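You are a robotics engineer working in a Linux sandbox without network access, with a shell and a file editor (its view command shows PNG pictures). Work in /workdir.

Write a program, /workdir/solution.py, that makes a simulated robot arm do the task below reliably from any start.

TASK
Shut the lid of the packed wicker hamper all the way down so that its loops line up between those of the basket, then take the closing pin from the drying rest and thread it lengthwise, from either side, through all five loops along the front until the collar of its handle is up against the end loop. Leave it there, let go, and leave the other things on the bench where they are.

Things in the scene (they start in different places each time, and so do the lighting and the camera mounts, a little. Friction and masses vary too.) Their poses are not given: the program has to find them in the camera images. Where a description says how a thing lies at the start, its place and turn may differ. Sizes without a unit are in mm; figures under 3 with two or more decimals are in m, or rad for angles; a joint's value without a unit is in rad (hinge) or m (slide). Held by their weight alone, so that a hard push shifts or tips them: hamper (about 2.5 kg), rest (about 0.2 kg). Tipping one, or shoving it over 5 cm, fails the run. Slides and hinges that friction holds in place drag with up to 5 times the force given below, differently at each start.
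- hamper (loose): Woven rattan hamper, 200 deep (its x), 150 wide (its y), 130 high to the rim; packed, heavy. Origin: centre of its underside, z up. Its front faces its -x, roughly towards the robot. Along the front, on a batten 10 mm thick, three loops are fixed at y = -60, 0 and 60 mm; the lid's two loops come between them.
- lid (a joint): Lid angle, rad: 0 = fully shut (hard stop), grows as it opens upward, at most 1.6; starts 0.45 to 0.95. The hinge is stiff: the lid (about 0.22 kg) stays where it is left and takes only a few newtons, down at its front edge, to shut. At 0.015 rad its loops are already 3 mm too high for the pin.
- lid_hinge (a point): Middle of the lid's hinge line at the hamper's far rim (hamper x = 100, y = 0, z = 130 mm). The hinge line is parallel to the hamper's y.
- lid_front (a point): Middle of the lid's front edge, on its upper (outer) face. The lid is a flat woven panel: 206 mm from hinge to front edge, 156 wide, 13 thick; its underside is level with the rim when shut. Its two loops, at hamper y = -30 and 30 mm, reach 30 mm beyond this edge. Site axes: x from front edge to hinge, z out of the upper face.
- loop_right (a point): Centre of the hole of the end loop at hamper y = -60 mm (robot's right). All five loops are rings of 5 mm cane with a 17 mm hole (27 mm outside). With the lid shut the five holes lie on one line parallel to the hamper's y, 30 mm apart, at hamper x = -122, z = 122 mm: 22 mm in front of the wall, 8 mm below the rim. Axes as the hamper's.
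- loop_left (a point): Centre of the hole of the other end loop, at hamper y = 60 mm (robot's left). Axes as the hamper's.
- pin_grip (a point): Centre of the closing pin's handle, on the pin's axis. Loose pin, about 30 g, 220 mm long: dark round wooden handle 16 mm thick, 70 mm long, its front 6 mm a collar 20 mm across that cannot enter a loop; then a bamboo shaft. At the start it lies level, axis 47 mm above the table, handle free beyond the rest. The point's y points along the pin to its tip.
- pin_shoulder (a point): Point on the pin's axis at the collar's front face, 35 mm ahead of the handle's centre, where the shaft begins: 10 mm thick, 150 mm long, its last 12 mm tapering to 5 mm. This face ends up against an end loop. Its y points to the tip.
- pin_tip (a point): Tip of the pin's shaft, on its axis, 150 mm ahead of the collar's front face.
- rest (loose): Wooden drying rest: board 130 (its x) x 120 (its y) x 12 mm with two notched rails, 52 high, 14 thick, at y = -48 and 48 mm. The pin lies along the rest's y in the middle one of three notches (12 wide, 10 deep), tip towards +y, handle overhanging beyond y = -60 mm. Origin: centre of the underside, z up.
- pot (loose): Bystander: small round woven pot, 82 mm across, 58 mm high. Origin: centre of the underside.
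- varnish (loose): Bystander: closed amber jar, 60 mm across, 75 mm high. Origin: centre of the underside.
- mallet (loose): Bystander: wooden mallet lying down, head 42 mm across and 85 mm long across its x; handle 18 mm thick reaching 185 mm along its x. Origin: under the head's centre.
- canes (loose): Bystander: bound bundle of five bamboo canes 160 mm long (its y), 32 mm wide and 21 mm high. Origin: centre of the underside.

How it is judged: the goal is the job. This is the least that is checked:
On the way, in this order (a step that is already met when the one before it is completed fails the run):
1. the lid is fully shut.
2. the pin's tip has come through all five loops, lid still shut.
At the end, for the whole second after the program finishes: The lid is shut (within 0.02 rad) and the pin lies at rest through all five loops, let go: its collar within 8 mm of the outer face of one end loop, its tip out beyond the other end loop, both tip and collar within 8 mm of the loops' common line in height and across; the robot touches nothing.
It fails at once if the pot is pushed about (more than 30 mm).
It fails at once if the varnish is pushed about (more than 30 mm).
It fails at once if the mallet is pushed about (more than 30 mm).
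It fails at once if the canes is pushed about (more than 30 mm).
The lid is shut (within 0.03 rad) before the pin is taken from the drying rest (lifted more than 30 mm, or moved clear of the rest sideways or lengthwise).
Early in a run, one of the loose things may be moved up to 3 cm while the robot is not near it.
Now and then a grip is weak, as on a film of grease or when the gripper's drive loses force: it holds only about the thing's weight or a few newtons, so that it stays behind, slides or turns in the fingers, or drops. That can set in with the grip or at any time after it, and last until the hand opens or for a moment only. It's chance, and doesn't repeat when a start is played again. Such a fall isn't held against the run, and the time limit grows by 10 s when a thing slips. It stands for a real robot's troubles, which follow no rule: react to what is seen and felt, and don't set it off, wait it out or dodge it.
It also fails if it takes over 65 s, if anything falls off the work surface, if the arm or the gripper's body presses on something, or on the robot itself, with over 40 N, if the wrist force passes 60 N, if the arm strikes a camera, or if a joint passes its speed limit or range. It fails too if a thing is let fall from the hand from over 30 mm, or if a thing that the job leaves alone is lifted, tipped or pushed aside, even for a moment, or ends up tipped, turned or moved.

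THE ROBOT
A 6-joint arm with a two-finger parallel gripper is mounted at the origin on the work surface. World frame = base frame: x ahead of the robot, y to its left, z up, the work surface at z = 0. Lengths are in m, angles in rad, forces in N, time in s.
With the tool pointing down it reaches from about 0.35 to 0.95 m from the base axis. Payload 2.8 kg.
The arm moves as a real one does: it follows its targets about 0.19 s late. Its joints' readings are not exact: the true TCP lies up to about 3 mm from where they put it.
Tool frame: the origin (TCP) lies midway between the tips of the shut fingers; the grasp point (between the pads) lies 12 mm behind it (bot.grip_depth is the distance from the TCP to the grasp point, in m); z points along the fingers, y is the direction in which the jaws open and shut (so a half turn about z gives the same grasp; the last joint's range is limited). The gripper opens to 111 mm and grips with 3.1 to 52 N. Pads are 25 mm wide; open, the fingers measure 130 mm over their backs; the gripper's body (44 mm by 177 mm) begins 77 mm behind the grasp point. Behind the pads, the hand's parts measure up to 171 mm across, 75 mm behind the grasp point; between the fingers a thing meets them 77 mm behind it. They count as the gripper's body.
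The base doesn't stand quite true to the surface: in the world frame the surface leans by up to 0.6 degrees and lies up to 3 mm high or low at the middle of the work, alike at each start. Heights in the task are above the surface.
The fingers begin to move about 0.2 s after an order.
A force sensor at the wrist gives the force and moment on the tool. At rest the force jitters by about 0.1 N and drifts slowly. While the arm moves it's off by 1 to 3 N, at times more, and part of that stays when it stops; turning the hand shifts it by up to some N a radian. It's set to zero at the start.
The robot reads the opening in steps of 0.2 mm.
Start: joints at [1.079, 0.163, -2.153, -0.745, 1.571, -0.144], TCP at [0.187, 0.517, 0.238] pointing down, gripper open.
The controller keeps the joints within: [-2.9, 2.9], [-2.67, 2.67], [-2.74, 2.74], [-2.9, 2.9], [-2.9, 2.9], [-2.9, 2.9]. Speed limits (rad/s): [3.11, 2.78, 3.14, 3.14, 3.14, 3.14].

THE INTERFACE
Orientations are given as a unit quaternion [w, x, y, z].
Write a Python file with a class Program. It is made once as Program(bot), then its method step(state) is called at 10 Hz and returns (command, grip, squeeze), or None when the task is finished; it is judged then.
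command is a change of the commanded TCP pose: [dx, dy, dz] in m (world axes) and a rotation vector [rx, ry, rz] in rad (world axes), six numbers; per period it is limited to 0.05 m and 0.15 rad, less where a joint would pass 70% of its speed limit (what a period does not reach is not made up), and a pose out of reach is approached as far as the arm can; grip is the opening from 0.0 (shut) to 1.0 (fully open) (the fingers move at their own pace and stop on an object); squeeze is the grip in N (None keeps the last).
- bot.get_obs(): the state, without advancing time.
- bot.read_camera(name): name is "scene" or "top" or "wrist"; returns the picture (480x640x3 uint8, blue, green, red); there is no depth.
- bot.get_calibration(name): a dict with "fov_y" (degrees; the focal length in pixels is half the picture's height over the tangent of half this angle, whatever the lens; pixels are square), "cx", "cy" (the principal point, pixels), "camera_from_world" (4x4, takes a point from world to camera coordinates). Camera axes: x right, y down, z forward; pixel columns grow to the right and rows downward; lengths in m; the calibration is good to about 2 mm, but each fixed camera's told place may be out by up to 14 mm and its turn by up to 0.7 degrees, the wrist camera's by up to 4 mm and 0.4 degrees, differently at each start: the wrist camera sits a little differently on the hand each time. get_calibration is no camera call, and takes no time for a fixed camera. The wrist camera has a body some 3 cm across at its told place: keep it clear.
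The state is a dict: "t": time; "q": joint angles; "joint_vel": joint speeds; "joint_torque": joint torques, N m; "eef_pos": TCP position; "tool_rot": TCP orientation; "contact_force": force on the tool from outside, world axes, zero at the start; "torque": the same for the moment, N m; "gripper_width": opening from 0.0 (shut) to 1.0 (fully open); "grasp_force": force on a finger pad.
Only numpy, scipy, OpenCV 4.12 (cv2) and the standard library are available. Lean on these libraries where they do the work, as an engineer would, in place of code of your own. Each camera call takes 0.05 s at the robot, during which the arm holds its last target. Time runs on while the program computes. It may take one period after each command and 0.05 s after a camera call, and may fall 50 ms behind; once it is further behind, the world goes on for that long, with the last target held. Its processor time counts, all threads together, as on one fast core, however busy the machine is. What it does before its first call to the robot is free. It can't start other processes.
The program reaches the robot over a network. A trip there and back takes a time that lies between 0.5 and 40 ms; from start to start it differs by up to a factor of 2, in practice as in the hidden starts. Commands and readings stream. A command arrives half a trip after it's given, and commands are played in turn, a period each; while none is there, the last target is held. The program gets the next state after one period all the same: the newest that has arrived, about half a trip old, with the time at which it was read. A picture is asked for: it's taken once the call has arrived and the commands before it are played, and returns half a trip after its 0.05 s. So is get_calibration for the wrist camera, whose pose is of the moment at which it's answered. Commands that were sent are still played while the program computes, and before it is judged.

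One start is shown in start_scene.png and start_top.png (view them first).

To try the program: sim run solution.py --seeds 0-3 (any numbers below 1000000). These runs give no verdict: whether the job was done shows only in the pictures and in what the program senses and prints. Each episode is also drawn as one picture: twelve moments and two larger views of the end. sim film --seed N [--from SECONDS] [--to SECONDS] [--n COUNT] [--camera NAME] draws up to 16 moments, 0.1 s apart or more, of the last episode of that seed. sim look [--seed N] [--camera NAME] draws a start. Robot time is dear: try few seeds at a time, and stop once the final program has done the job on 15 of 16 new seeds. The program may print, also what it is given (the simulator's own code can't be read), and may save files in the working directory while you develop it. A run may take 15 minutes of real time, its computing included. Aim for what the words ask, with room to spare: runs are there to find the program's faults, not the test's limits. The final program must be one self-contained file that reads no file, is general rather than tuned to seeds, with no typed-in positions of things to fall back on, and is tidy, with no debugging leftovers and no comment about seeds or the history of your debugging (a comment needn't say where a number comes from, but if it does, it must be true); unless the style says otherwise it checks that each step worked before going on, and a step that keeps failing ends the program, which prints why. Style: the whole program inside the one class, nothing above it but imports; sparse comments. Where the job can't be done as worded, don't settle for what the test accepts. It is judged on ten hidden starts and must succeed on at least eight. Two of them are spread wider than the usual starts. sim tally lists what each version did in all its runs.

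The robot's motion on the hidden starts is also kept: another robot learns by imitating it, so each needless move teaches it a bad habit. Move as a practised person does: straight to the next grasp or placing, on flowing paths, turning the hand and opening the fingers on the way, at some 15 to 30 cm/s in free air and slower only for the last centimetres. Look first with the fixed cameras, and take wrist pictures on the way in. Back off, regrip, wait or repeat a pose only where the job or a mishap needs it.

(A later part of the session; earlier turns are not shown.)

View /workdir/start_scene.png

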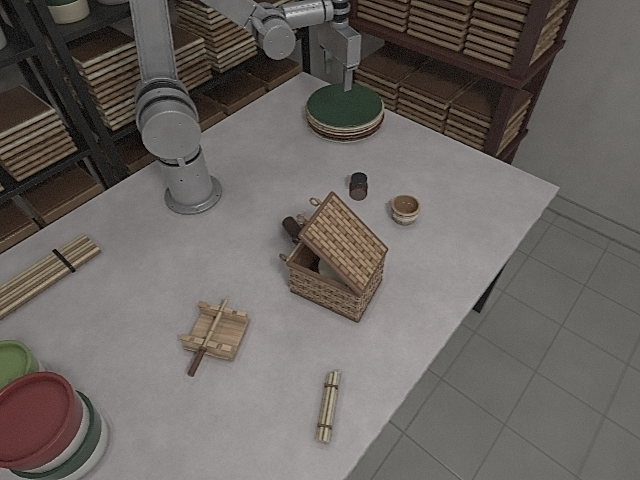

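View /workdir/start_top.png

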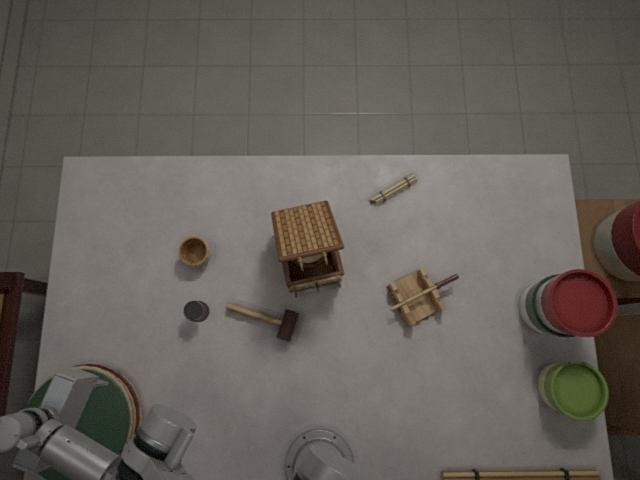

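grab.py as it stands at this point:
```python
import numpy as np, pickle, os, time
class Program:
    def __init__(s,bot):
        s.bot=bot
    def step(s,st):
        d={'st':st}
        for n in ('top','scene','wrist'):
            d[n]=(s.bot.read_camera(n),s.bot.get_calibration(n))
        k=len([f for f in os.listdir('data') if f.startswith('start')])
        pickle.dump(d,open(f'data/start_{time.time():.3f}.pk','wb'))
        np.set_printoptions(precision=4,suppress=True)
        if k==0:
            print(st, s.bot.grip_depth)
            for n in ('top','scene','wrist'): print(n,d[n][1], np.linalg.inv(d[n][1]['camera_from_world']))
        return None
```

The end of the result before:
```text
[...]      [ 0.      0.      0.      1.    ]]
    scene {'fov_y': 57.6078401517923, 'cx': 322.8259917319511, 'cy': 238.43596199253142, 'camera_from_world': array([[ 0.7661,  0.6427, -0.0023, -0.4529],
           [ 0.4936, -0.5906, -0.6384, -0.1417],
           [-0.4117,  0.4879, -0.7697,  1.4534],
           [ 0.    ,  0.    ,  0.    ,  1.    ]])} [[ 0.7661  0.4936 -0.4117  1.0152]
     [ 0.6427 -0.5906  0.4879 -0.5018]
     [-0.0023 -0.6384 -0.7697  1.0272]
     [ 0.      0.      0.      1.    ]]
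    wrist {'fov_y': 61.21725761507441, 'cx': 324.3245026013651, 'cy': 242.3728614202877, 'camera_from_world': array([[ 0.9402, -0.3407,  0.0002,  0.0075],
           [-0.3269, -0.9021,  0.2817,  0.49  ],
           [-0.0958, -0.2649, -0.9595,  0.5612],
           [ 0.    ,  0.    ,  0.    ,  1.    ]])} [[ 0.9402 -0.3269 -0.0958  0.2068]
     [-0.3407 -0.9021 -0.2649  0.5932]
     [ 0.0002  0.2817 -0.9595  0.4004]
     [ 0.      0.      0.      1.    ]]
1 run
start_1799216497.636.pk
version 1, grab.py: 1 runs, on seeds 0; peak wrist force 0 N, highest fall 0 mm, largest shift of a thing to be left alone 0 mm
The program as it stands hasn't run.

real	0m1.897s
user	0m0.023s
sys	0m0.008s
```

```bash
cd /workdir; sim run grab.py --seeds 1-7 | grep seed; cd data; i=0; for f in $(ls start_* | sort); do mv $f s$i.pk; i=$((i+1)); done; cd ..; cat > v.py <<'E'
import pickle,cv2,numpy as np
from scipy.spatial.transform import Rotation as R
np.set_printoptions(precision=4,suppress=True,linewidth=150)
T=[]
for i in range(8):
    d=pickle.load(open(f'data/s{i}.pk','rb'))
    st=d['st']; M=np.eye(4); M[:3,:3]=R.from_quat(st['tool_rot'],scalar_first=True).as_matrix(); M[:3,3]=st['eef_pos']
    c=d['wrist'][1]; X=np.linalg.inv(c['camera_from_world']@M)
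    print(i,X[:3,3],R.from_matrix(X[:3,:3]).as_euler('xyz',degrees=True),c['fov_y'],c['cx'],c['cy'],st['eef_pos'],np.linalg.inv(d['top'][1]['camera_from_world'])[:3,3],d['top'][1]['fov_y'])
    T.append(d['wrist'][0])
cv2.imwrite('a.png',np.vstack([np.hstack(T[:3]),np.hstack(T[3:6])]))
d=pickle.load(open(f'data/s1.pk','rb'))
cv2.imwrite('b.png',np.hstack([cv2.resize(d['top'][0][150:380,200:500],None,fx=3,fy=3,interpolation=cv2.INTER_CUBIC),cv2.resize(d['scene'][0][170:400,130:430],None,fx=3,fy=3,interpolation=cv2.INTER_CUBIC)]))
E
python3 v.py
```

View /workdir/a.png

View /workdir/b.png

```text
seed 1: ran (1.46 s)
seed 2: ran (1.46 s)
seed 3: ran (1.46 s)
seed 4: ran (1.46 s)
seed 5: ran (1.46 s)
seed 6: ran (1.46 s)
seed 7: ran (1.46 s)
0 [ 0.0784 -0.0077 -0.1627] [-16.2701   0.0254  89.9923] 61.21725761507441 324.3245026013651 242.3728614202877 [0.1873 0.5167 0.2379] [0.3609 0.0172 1.3124] 56.969763157241125
1 [ 0.0784 -0.0077 -0.1627] [-16.2667   0.0243  89.9901] 61.21725761507441 324.3245026013651 242.3728614202877 [0.1872 0.5167 0.2378] [0.352  0.0439 1.3413] 56.969763157241125
2 [ 0.0784 -0.0077 -0.1627] [-16.266    0.0293  89.9908] 61.21725761507441 324.3245026013651 242.3728614202877 [0.1872 0.5167 0.2378] [0.3641 0.0276 1.3405] 56.969763157241125
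3 [ 0.0784 -0.0077 -0.1627] [-16.2676   0.0264  89.989 ] 61.21725761507441 324.3245026013651 242.3728614202877 [0.1872 0.5167 0.2378] [0.3335 0.0308 1.3272] 56.969763157241125
4 [ 0.0784 -0.0077 -0.1627] [-16.2652   0.0271  89.9906] 61.21725761507441 324.3245026013651 242.3728614202877 [0.1872 0.5167 0.2378] [0.3362 0.0165 1.3271] 56.969763157241125
5 [ 0.0784 -0.0077 -0.1627] [-16.2714   0.0266  89.9936] 61.21725761507441 324.3245026013651 242.3728614202877 [0.1872 0.5167 0.2379] [0.3476 0.04   1.317 ] 56.969763157241125
6 [ 0.0784 -0.0077 -0.1627] [-16.2689   0.0233  89.9856] 61.21725761507441 324.3245026013651 242.3728614202877 [0.1873 0.5167 0.2379] [0.3713 0.016  1.3251] 56.969763157241125
7 [ 0.0784 -0.0077 -0.1627] [-16.2694   0.0265  89.9906] 61.21725761507441 324.3245026013651 242.3728614202877 [0.1873 0.5167 0.2378] [0.3283 0.0171 1.3133] 56.969763157241125
```

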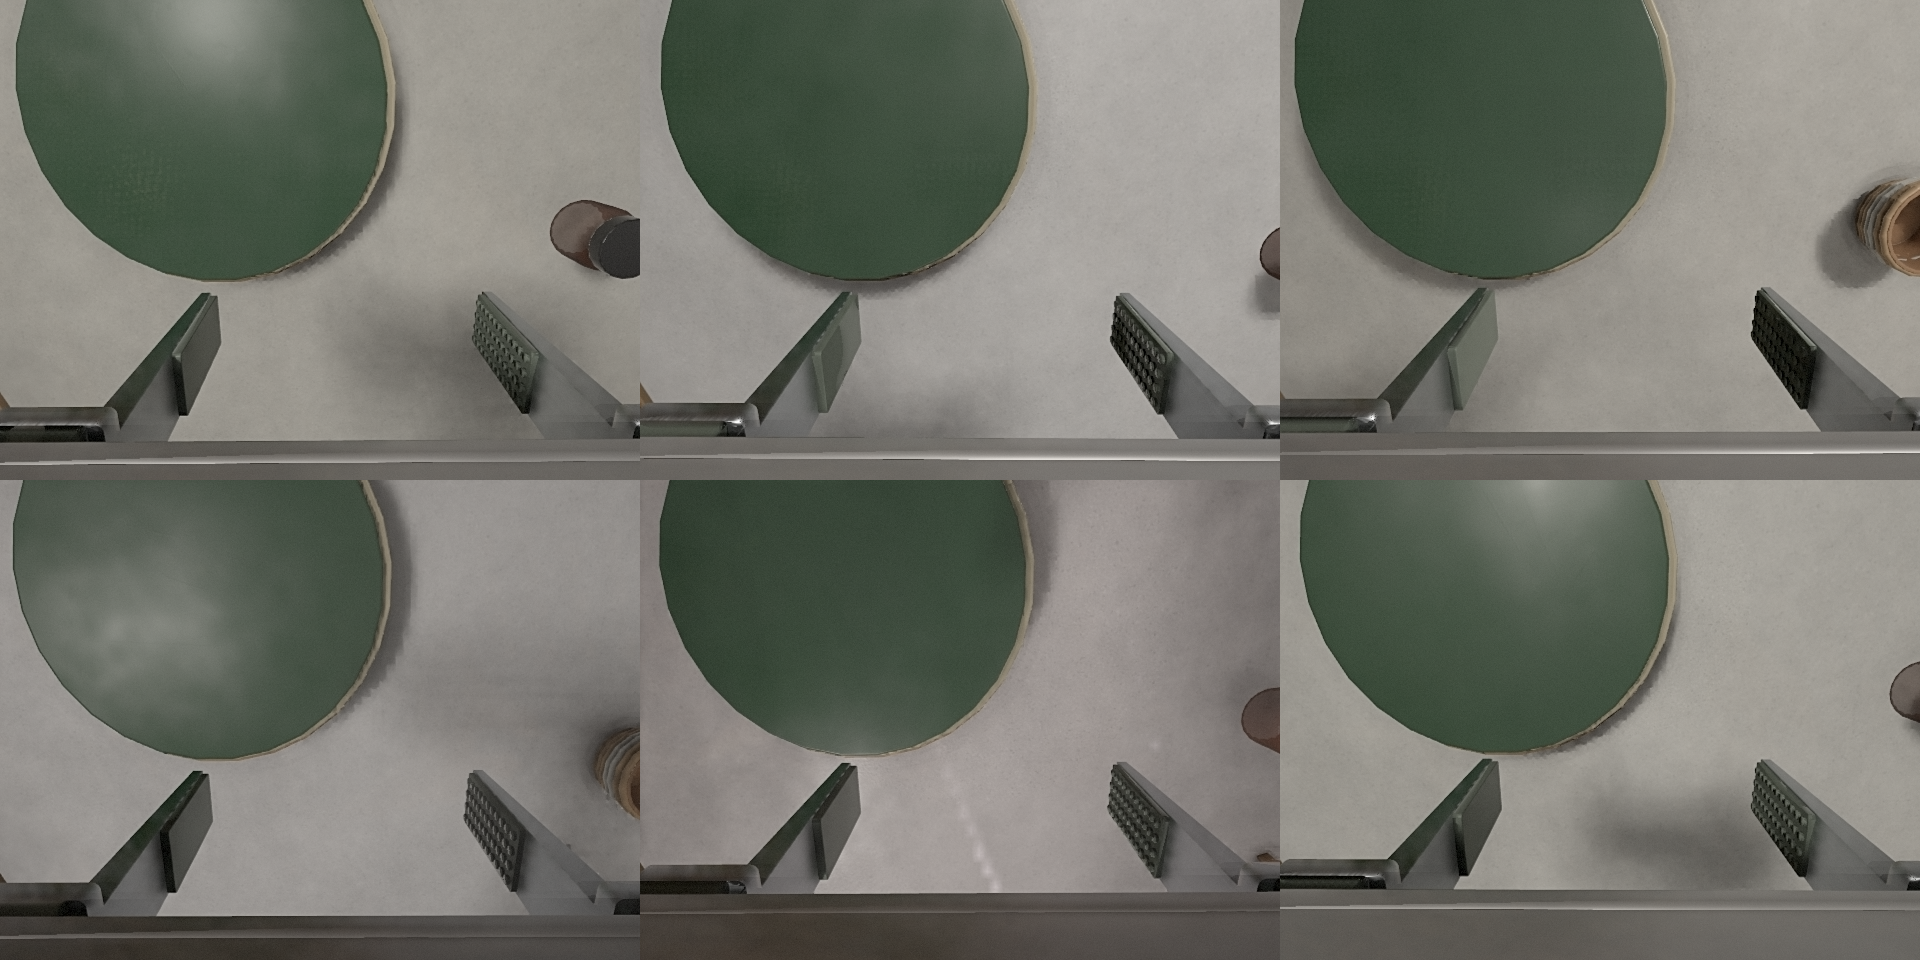

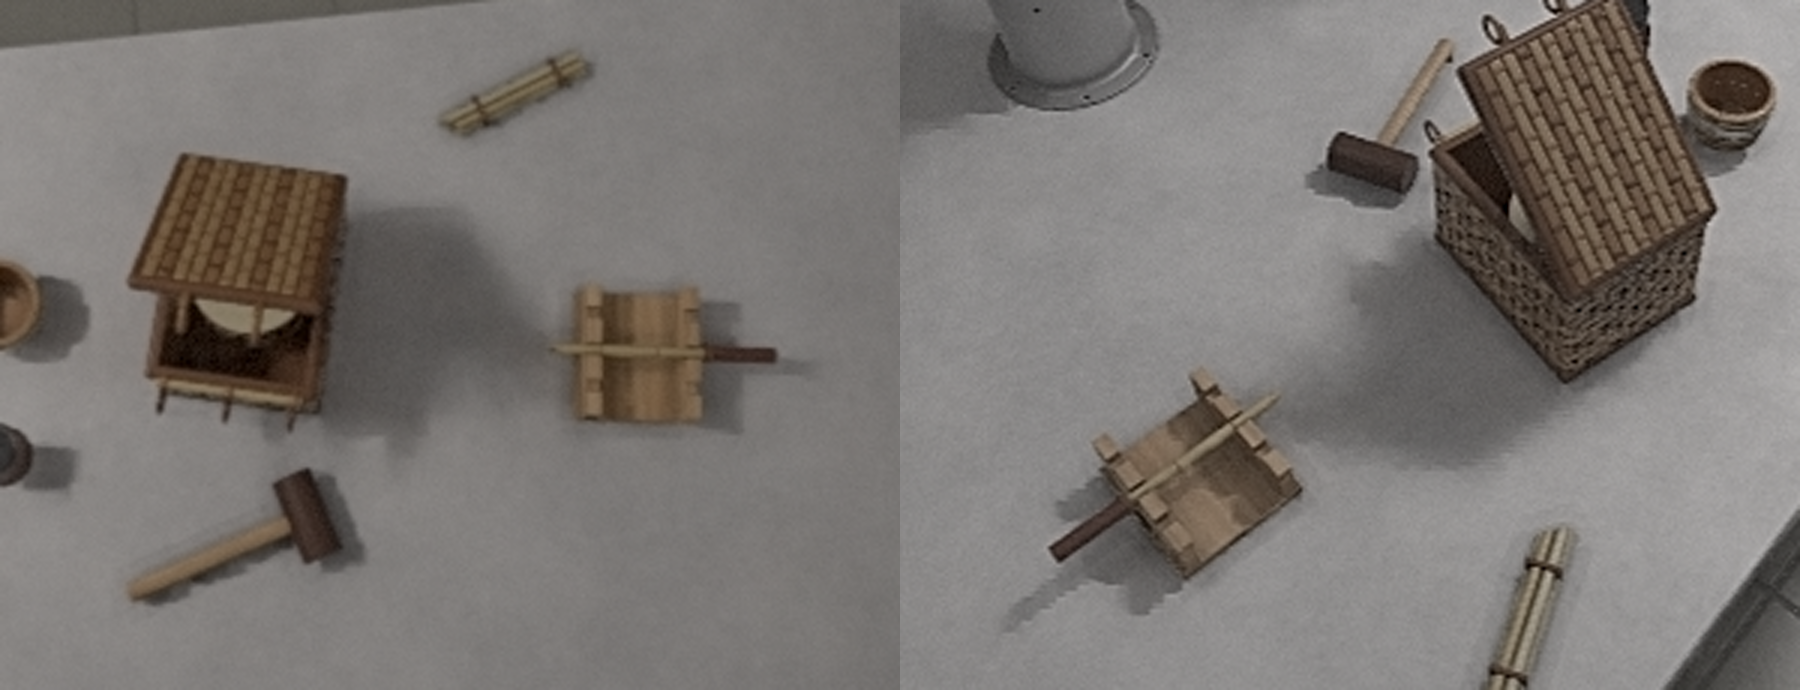

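```bash
cd /workdir; cat > v.py <<'E'
import pickle,cv2,numpy as np
def wood(im):
    f=cv2.GaussianBlur(im.astype(np.float32),(0,0),0.8)
    w=(f[...,2]-f[...,0])/(f.sum(2)+30)
    return w-np.median(w[200:400,100:500])
T=[];S=[];F=[]
for i in range(8):
    d=pickle.load(open(f'data/s{i}.pk','rb'))
    T.append(np.clip(wood(d['top'][0])*1200+30,0,255).astype(np.uint8)[120:400,130:530]);S.append(np.clip(wood(d['scene'][0])*1200+30,0,255).astype(np.uint8)[130:430,100:500])
    w=d['wrist'][0]; F.append(cv2.resize(np.hstack([w[265:365,165:245],w[265:365,450:530]]),None,fx=3,fy=3,interpolation=cv2.INTER_CUBIC))
cv2.imwrite('a.png',np.vstack([np.hstack(T[:4]),np.hstack(T[4:]),np.hstack(S[:4]),np.hstack(S[4:])]))
cv2.imwrite('b.png',np.vstack([np.hstack(F[:4]),np.hstack(F[4:])]))
E
python3 v.py
```

View /workdir/a.png

View /workdir/b.png

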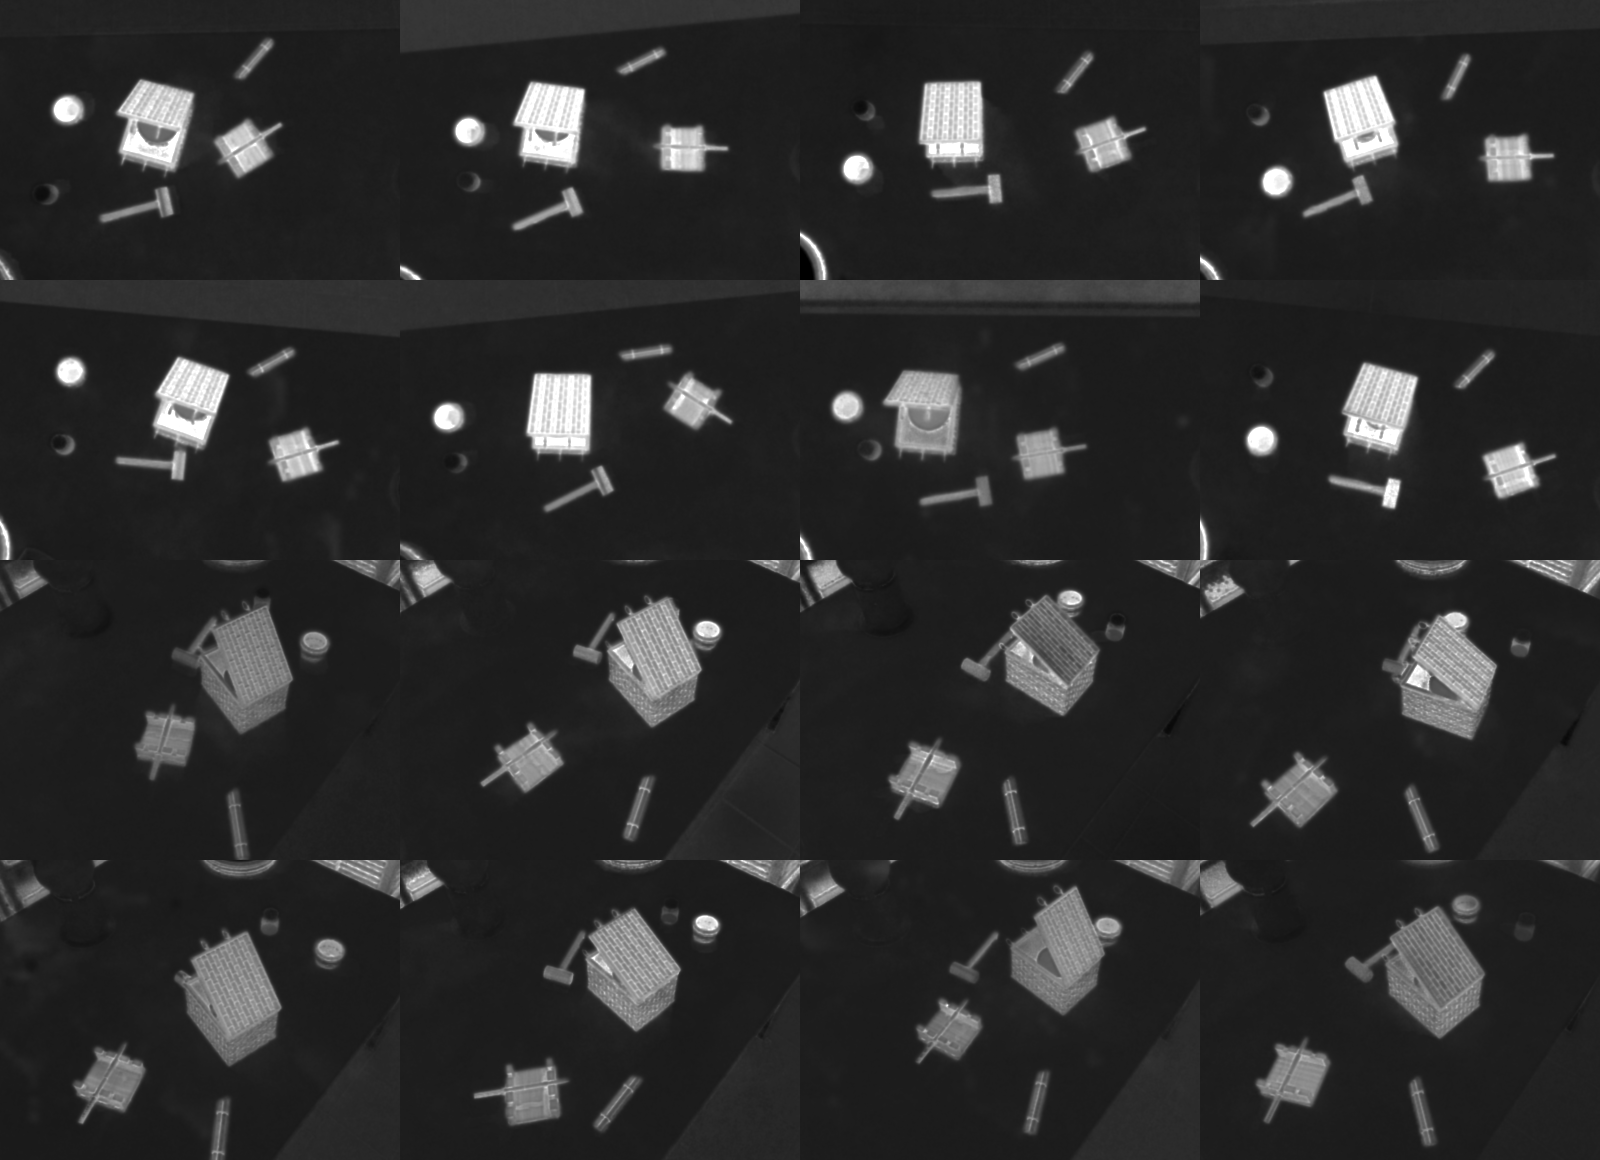

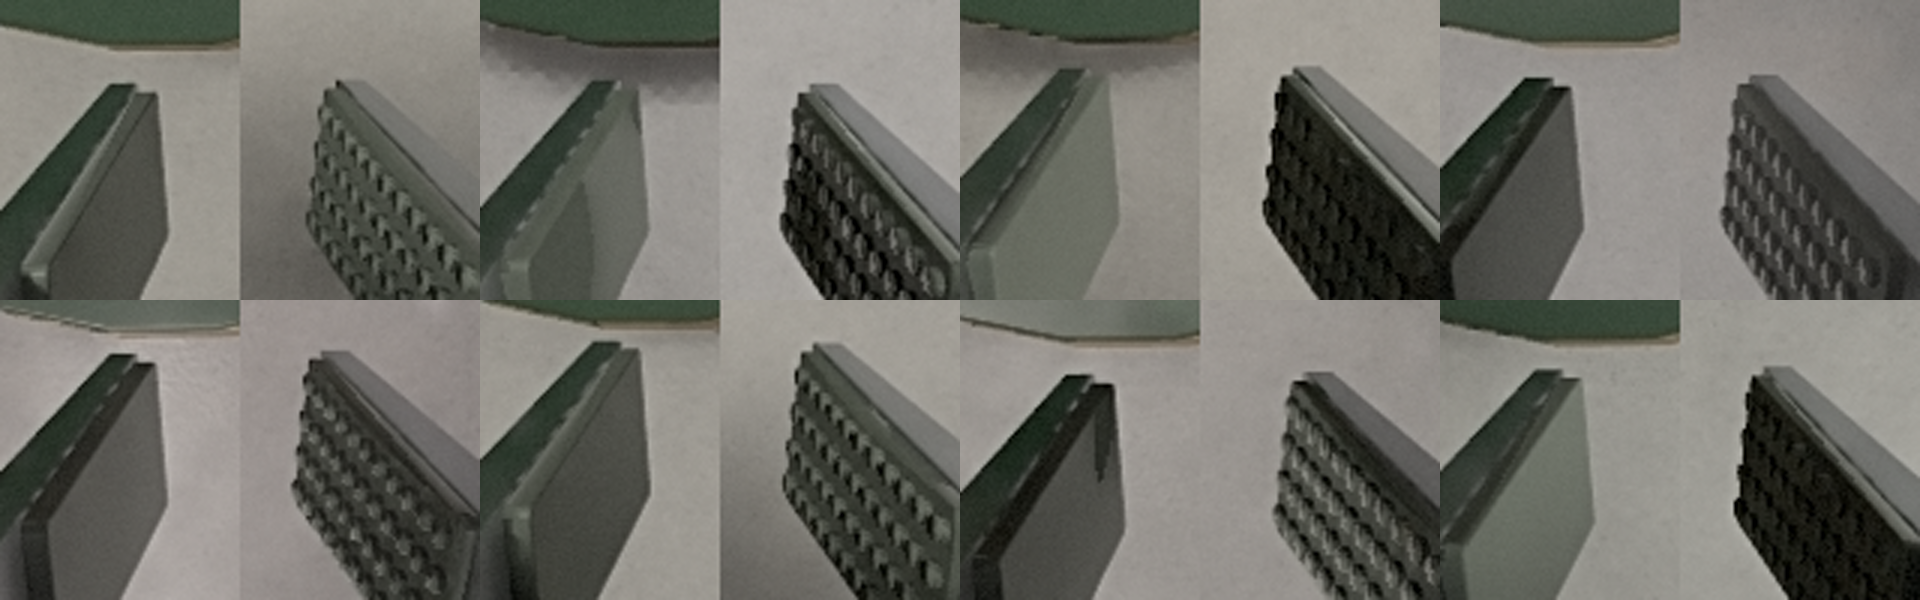

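```bash
cd /workdir; cat > p0.py <<'E'
import itertools
import cv2
import numpy as np
from scipy.optimize import least_squares
from scipy.spatial.transform import Rotation

class P0:
    @staticmethod
    def frame(pos=(0,0,0), yaw=0., pitch=0.):
        c,s,cp,sp=np.cos(yaw),np.sin(yaw),np.cos(pitch),np.sin(pitch)
        return np.array([[c*cp,-s,c*sp,pos[0]],[s*cp,c,s*sp,pos[1]],[-sp,0,cp,pos[2]],[0,0,0,1.]])
    @staticmethod
    def apply(T,p): return np.asarray(p)@T[:3,:3].T+T[:3,3]
    def make_view(self,img,cal,T=None):
        f=240/np.tan(np.radians(cal['fov_y'])/2)
        K=np.array([[f,0,cal['cx']],[0,f,cal['cy']],[0,0,1]])
        T=cal['camera_from_world'] if T is None else T
        bgr=cv2.GaussianBlur(img.astype(np.float32),(0,0),0.8)
        b,g,r=cv2.split(bgr); s=b+g+r+30
        warm=(r-b)/s; red=(r-g)/s
        lit=s[::8,::8]>np.percentile(s[::8,::8],75)
        warm-=np.median(warm[::8,::8][lit]); red-=np.median(red[::8,::8][lit])
        return dict(P=K@T[:3],eye=np.linalg.inv(T)[:3,3],bgr=bgr,warm=warm,red=red,wood=np.clip((warm-.015)/.04,0,1),img=img)
    @staticmethod
    def project(v,p):
        h=p@v['P'][:,:3].T+v['P'][:,3]
        return h[...,:2]/np.maximum(h[...,2:],1e-3)
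    def hamper_parts(self,p):
        H=self.frame((p[0],p[1],0),p[2])
        L=H@self.frame((.1,0,.13),0,p[3])
        box=np.array(list(itertools.product((-.1,.1),(-.075,.075),(0,.13))))
        lid=np.array(list(itertools.product((-.206,0),(-.078,.078),(0,.013))))
        return np.array([self.apply(H,box),self.apply(L,lid)])
    def hamper_outline(self,v,p,n=10):
        px=self.project(v,self.hamper_parts(p)).astype(np.float32)
        hulls=[cv2.convexHull(q,returnPoints=False)[:,0] for q in px]
        W=[];N=[]
        for k,h in enumerate(hulls):
            other=px[1-k][hulls[1-k]]
            for a,b in zip(h,np.roll(h,-1)):
                d=px[k,b]-px[k,a]; l=np.hypot(*d)
                if l<10: continue
                for t in (np.arange(n)+.5)/n:
                    q=px[k,a]+t*d
                    if cv2.pointPolygonTest(other,(float(q[0]),float(q[1])),True)>-1: continue
                    w=np.zeros(16); w[8*k+a]=1-t; w[8*k+b]=t
                    W.append(w); N.append([d[1]/l,-d[0]/l])
        return np.array(W),np.array(N)
    def profiles(self,img,px,n,r):
        t=np.arange(-r,r+1)
        g=(px[:,None]+t[None,:,None]*n[:,None]).astype(np.float32)
        return cv2.remap(img,g,None,cv2.INTER_LINEAR,borderMode=cv2.BORDER_REPLICATE)
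    def edges(self,v,px,n,r):
        w=self.profiles(v['wood'],px,n,r+3)
        s=(w[:,:-6]+w[:,1:-5]+w[:,2:-4]-w[:,4:-2]-w[:,5:-1]-w[:,6:])/3
        t=np.arange(-r,r+1)
        k=np.argmax(s-.25*(t/r)**2,1); i=np.arange(len(k))
        ok=(s[i,k]>.5)&(px>3).all(1)&(px<[636,476]).all(1)
        wt=np.clip(s-.6*s[i,k][:,None],0,None)*(abs(t-t[k][:,None])<3)+1e-9
        return px+n*((wt@t)/wt.sum(1))[:,None],ok
    def fit_hamper(self,views,p,radii):
        x=np.r_[p,np.zeros(2*len(views))]
        for r in radii:
            obs=[]
            for j,v in enumerate(views):
                W,N=self.hamper_outline(v,x)
                e,ok=self.edges(v,self.project(v,W@self.hamper_parts(x).reshape(-1,3))+x[4+2*j:6+2*j],N,r)
                obs.append((W[ok],N[ok],e[ok],len(ok)))
            def res(x):
                V=self.hamper_parts(x).reshape(-1,3)
                return np.concatenate([((self.project(v,W@V)+x[4+2*j:6+2*j]-e)*N).sum(1) for j,(v,(W,N,e,_)) in enumerate(zip(views,obs))]+[x[4:]/4])
            s=least_squares(res,x,loss='soft_l1',f_scale=max(r/8,.7),x_scale=np.r_[.003,.003,.02,.02,np.ones(len(x)-4)],max_nfev=8)
            x=s.x
        return x,(abs(s.fun)<1.5).sum()/sum(o[3] for o in obs)
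    def plan_view(self,v,img,z,org,res,size,yaw=0):
        c,s=np.cos(yaw)*res,np.sin(yaw)*res
        A=np.array([[c,-s,0],[s,c,0],[0,0,z],[0,0,1.]])
        A[:2,2]=org-A[:2,:2]@(np.array(size)/2)
        return cv2.warpPerspective(img,v['P']@A,size,flags=cv2.INTER_LINEAR|cv2.WARP_INVERSE_MAP),A[:3]
    def find_hamper(self,top,scene):
        m,A=self.plan_view(top,top['wood'],.13,np.array([.62,0]),.005,(150,210))
        m=cv2.GaussianBlur(m,(0,0),12)
        c=A@np.r_[cv2.minMaxLoc(m)[3],1]
        best=max((self.fit_hamper([top,scene],[c[0]-.01,c[1],yaw,.7],(20,12,6,3)) for yaw in (0,-.4,.4)),key=lambda f:f[1])
        return best
    def find_pin(self,v,z,centre,half):
        res=.002; n=int(2*(half+.19)/res)
        lum=np.log(v['bgr'].sum(2)+30)
        feat=cv2.merge([v['warm'],v['red'],lum])
        out=[]
        for yaw in np.arange(0,np.pi,np.radians(5)):
            m,A=self.plan_view(v,feat,z,centre,res,(n,n),yaw)
            out.append(m)
        return out
if __name__=='__main__':
    import pickle,time
    np.set_printoptions(precision=3,suppress=True)
    s=P0();T=[]
    for i in range(8):
        d=pickle.load(open(f'data/s{i}.pk','rb'))
        t=time.time();top=s.make_view(*d['top']);sc=s.make_view(*d['scene'])
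        x,q=s.find_hamper(top,sc);print(i,x,q,time.time()-t)
        for j,v in enumerate((top,sc)):
            im=cv2.resize(v['img'],None,fx=2,fy=2)
            W,N=s.hamper_outline(v,x)
            px=s.project(v,W@s.hamper_parts(x).reshape(-1,3))+x[4+2*j:6+2*j]
            for p in px: cv2.circle(im,tuple(np.round(p*2+.5).astype(int)),1,(0,255,0),-1)
            c=(px.mean(0)*2).astype(int);T.append(im[c[1]-190:c[1]+190,c[0]-190:c[0]+190])
    cv2.imwrite('a.png',np.vstack([np.hstack(T[i:i+4]) for i in range(0,16,4)]))
E
python3 p0.py
```

View /workdir/a.png

```text
0 [  0.614   0.114  -0.32    0.841   7.388   5.618 -13.347  -5.561] 0.7542372881355932 0.12401413917541504
1 [ 0.615  0.102 -0.262  0.757 -5.413  0.548 -1.524 -8.559] 0.8055555555555556 0.10564088821411133
2 [ 0.587  0.118  0.042  0.499 -5.415  2.236  0.648 -4.056] 0.8415841584158416 0.1141059398651123
3 [ 0.601  0.086  0.266  0.73  -8.559  1.678  4.853  2.284] 0.6608695652173913 0.11989474296569824
4 [  0.611  -0.002  -0.261   0.778 -10.092   5.365   0.595 -12.388] 0.8230088495575221 0.09982132911682129
5 [ 0.565  0.075 -0.13   0.533 -4.194  1.002  0.71  -0.987] 0.8715596330275229 0.10337686538696289
6 [ 0.578  0.191 -0.081  0.938  6.689  4.796 -4.444  0.699] 0.7251908396946565 0.09826350212097168
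7 [  0.58    0.03   -0.177   0.64   -9.647  -0.632   5.211 -10.431] 0.7946428571428571 0.09712672233581543
```

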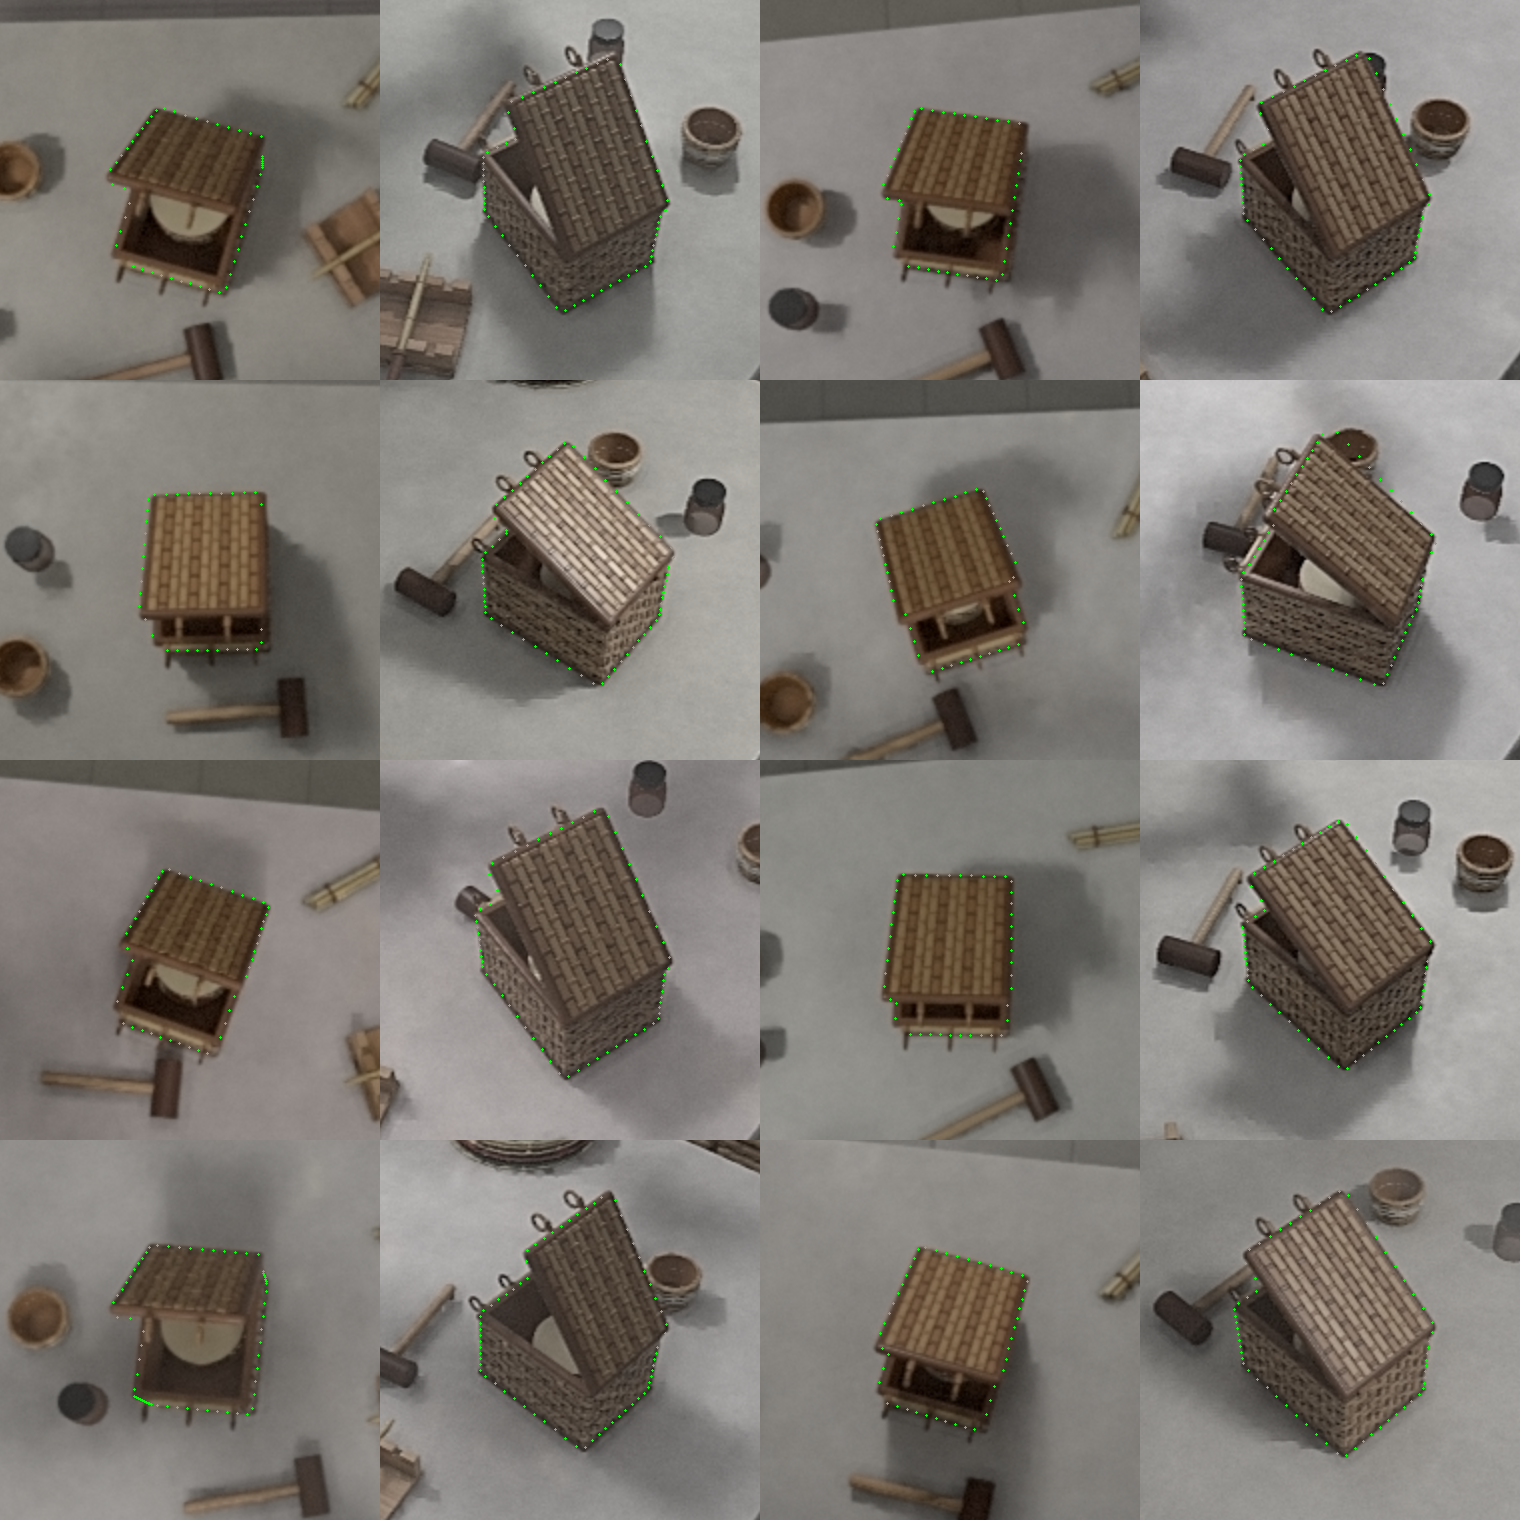

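```bash
cd /workdir; cat > p1.py <<'E'
from p0 import *
class P1(P0):
    def find_pin(self,v,z,centre,size):
        res=.002
        lum=np.log(v['bgr'].sum(2)+30)
        m,A=self.plan_view(v,cv2.merge([lum,v['red'],v['warm']-v['red']]),z,np.array(centre),res,size)
        m=cv2.GaussianBlur(m,(0,0),1)
        lum,red,yel=cv2.split(m)
        dark=cv2.morphologyEx(lum,cv2.MORPH_BLACKHAT,np.ones((13,13),np.uint8))
        c=np.argwhere(((dark>.25)&(red>.025)&(red>yel))[::2,::2])[:,::-1]*2
        print(len(c))
        yaw=np.radians(np.arange(0,360,5)); u=np.c_[np.cos(yaw),np.sin(yaw)]; w=u[:,::-1]*[-1,1]
        def take(img,a,b):
            o=(np.multiply.outer(a,u)+b*w)/res
            g=(c[None,None]+o[:,:,None]).astype(np.float32)
            return cv2.remap(img,g.reshape(-1,len(c),2),None,cv2.INTER_NEAREST).reshape(g.shape[:3])
        a=np.array([-.027,-.009,.009,.027]); b=np.linspace(.05,.165,6)
        h=take(lum,a,0)
        bar=np.minimum(take(lum,a,.015),take(lum,a,-.015))-h
        end=take(lum,np.array([-.043,.045]),0)-h.mean(0)
        score=np.clip(bar,-.5,.5).mean(0)+.5*np.clip(end,-.5,.4).mean(0)+6*np.clip(take(red,a,0),0,.04).mean(0)+12*np.clip(take(yel,b,0),0,.04).mean(0)
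        i,j=np.unravel_index(score.argmax(),score.shape)
        far=np.hypot(*(c-c[j]).T)>20
        return np.r_[A@np.r_[c[j],1],yaw[i]],score[i,j],score[:,far].max()
if __name__=='__main__':
    import pickle,time
    np.set_printoptions(precision=3,suppress=True)
    s=P1();T=[]
    for i in range(8):
        d=pickle.load(open(f'data/s{i}.pk','rb'))
        for n in('top','scene'):
            v=s.make_view(*d[n]);t=time.time()
            print(i,s.find_pin(v,.047,(.6,0),(400,560)),time.time()-t)
E
python3 p1.py
```

```text
568
0 (array([ 0.588, -0.24 ,  0.047,  2.007]), np.float32(1.3181396), np.float32(1.2571244)) 0.04799604415893555
547
0 (array([0.448, 0.4  , 0.047, 5.411]), np.float32(0.99786735), np.float32(0.987034)) 0.0360562801361084
651
1 (array([ 0.504, -0.364,  0.047,  1.396]), np.float32(1.3969724), np.float32(1.2041315)) 0.0492551326751709
1289
1 (array([ 0.492, -0.348,  0.047,  1.484]), np.float32(1.3280146), np.float32(1.2168069)) 0.09777235984802246
626
2 (array([ 0.572, -0.408,  0.047,  1.92 ]), np.float32(1.42), np.float32(1.264431)) 0.03343915939331055
1264
2 (array([0.62 , 0.116, 0.047, 2.967]), np.float32(1.2293947), np.float32(1.1733607)) 0.04731869697570801
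734
3 (array([ 0.484, -0.412,  0.047,  1.484]), np.float32(1.4147296), np.float32(1.2948992)) 0.0437016487121582
1054
3 (array([ 0.504, -0.432,  0.047,  1.571]), np.float32(1.3324062), np.float32(1.2698704)) 0.047612667083740234
459
4 (array([ 0.516, -0.384,  0.047,  1.92 ]), np.float32(1.42), np.float32(1.2320796)) 0.03966522216796875
786
4 (array([ 0.516, -0.38 ,  0.047,  1.92 ]), np.float32(1.2534156), np.float32(1.0875113)) 0.054274559020996094
786
5 (array([ 0.512, -0.376,  0.047,  0.873]), np.float32(1.3320339), np.float32(1.3040993)) 0.06182527542114258
1419
5 (array([ 0.512, -0.384,  0.047,  0.873]), np.float32(1.42), np.float32(1.2644672)) 0.09211468696594238
268
6 (array([ 0.484, -0.248,  0.047,  1.745]), np.float32(1.394594), np.float32(0.90543646)) 0.038919925689697266
452
6 (array([ 0.488, -0.232,  0.047,  1.745]), np.float32(1.288913), np.float32(0.9941889)) 0.032979726791381836
706
7 (array([ 0.496, -0.432,  0.047,  1.92 ]), np.float32(1.42), np.float32(1.3089085)) 0.046245574951171875
950
7 (array([ 0.476, -0.42 ,  0.047,  2.007]), np.float32(1.0530701), np.float32(1.0384884)) 0.04036998748779297
```

```bash
cd /workdir; cat > ex_tail.py <<'E'
import pickle,time
class Program(P1):
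    def __init__(s,bot):
        s.bot=bot; s.gen=s.job(); s.log=[]; s.pics=[]; s.grip=1.; s.vel=np.zeros(3)
    def pose(s,st):
        M=np.eye(4); M[:3,:3]=Rotation.from_quat(st['tool_rot'],scalar_first=True).as_matrix(); M[:3,3]=st['eef_pos']; return M
    def step(s,st):
        s.st=st
        if not s.log: s.cmd=s.pose(st)
        s.log.append((st,s.cmd.copy()))
        T=next(s.gen,None)
        if T is None:
            pickle.dump((s.log,s.pics,s.info),open(f'data/ex_{s.info["h"][1]:.3f}.pk','wb')); return None
        d=np.r_[T[:3,3]-s.cmd[:3,3],Rotation.from_matrix(T[:3,:3]@s.cmd[:3,:3].T).as_rotvec()]
        s.cmd=T.copy()
        return d,s.grip,40
    def snap(s,tag):
        im=s.bot.read_camera('wrist'); o=s.bot.get_obs()
        s.pics.append((tag,im,s.st,o)); s.log.append((o,s.cmd.copy()))
        return s.make_view(im,s.cal,s.mount@np.linalg.inv(s.pose(o)))
    def down(s,p,yaw): return s.frame(p,yaw)@np.diag([1,-1,-1,1.])
    def go(s,T,v,every=0,tag=''):
        A=s.cmd.copy(); rv=Rotation.from_matrix(T[:3,:3]@A[:3,:3].T).as_rotvec()
        n=int(max(np.linalg.norm(T[:3,3]-A[:3,3])/v*15,np.linalg.norm(rv)*15,3))
        for i in range(1,n+1):
            u=i/n;u=u*u*(3-2*u); M=np.eye(4); M[:3,3]=A[:3,3]+u*(T[:3,3]-A[:3,3]); M[:3,:3]=Rotation.from_rotvec(u*rv).as_matrix()@A[:3,:3]
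            if every and i%every==0: s.snap(tag)
            yield M
    def wait(s,n):
        for i in range(n): yield s.cmd
    def job(s):
        b=s.bot; top=s.make_view(b.read_camera('top'),b.get_calibration('top')); sc=s.make_view(b.read_camera('scene'),b.get_calibration('scene'))
        s.cal=b.get_calibration('wrist'); s.mount=s.cal['camera_from_world']@s.pose(s.st); s.snap('start')
        h=s.find_hamper(top,sc)[0][:4]; pin=s.find_pin(top,.047,(.55,-.35),(200,160))[0]
        s.info=dict(h=h,pin=pin,cal=s.cal,mount=s.mount); print(h,pin)
        s.grip=0
        def at(th,r,y,n): return s.down(s.apply(s.frame((h[0],h[1],0),h[2])@s.frame((.1,0,.13),0,th),[-r,y,.013+n]),h[2]+np.pi/2)
        T=at(h[3],.18,.12,.04); T[2,3]+=.05
        yield from s.go(T,.28,3,'in')
        yield from s.wait(5); v=s.snap('still')
        x,q=s.fit_hamper([v],h,(30,20,10,5,3)); print(x,q)
        # keep the coarse estimate; it is only the forces that are wanted
        yield from s.go(at(h[3],.18,-.02,.04),.2,3,'in2')
        yield from s.wait(5); s.snap('still2'); f0=s.st['contact_force'].copy()
        yield from s.go(at(h[3],.18,-.02,.01),.1)
        for th in np.arange(h[3],.04,-.035): yield at(th,.18,-.02,.01)
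        yield from s.wait(3)
        for i in range(60):
            if s.st['contact_force'][2]-f0[2]>14: break
            T=s.cmd.copy(); T[2,3]-=.0006; yield T
        yield from s.wait(5); s.snap('press')
        T=s.cmd.copy(); T[2,3]+=.02
        yield from s.go(T,.1); yield from s.wait(4); s.snap('above')
        s.grip=.45
        T=s.cmd.copy(); T[2,3]+=.04
        yield from s.go(T,.1); yield from s.wait(4); s.snap('above2')
        u=np.array([np.cos(pin[3]),np.sin(pin[3]),0])
        yield from s.go(s.down(pin[:3]+u*.06+[0,0,.1],pin[3]),.28,3,'topin'); yield from s.wait(5); s.snap('pin')
        yield from s.go(s.down(pin[:3]+[0,0,.02],pin[3]),.15,3,'topin2'); yield from s.wait(5); s.snap('pin2')
E
(sed '/^if __name__/,$d' p0.py; sed '/^if __name__/,$d;1d' p1.py; cat ex_tail.py) > ex.py; sim run ex.py --seeds 2-3; ls data pics
```

```text
seed 2: stopped at 0.16 s: the program stopped with an error, or used up its computing time (0.16 s)
  peaks (forces smoothed over 0.04 s; joint_speed as a share of its limit): {'wrist_N': 0.02, 'joint_speed': 0.0}
  printed:
    Traceback (most recent call last):
      File "/workdir/ex.py", line 128, in step
        T=next(s.gen,None)
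      File "/workdir/ex.py", line 151, in job
        h=s.find_hamper(top,sc)[0][:4]; pin=s.find_pin(top,.047,(.55,-.35),(200,160))[0]
                                            ~~~~~~~~~~^^^^^^^^^^^^^^^^^^^^^^^^^^^^^^^
      File "/workdir/ex.py", line 117, in find_pin
        return np.r_[A@np.r_[c[j],1],yaw[i]],score[i,j],score[:,far].max()
                                                        ~~~~~~~~~~~~~~~~^^
    ValueError: zero-size array to reduction operation maximum which has no identity
    61
seed 3: ran (19.37 s, 0.1 s of it while the program computed)
  peaks (forces smoothed over 0.04 s; joint_speed as a share of its limit): {'wrist_N': 23.52, 'joint_speed': 0.23}
  printed:
    154
    [0.58666637 0.11775707 0.04230634 0.49851574] [ 0.57       -0.406       0.047       1.91986218]
    [ 0.59830001  0.1257135   0.03458222  0.93036609 -1.41933479 -0.2434777 ] 0.4673913043478261
seed 3 drawn, picture: /workdir/pics/film_10_3.png
2 run
data:
ex_0.118.pk
s0.pk
s1.pk
s2.pk
s3.pk
s4.pk
s5.pk
s6.pk
s7.pk

pics:
film_10_3.png
look_1.png
look_10.png
look_11.png
look_12.png
look_13.png
look_2.png
look_3.png
look_4.png
look_5.png
look_6.png
look_7.png
look_8.png
look_9.png
```

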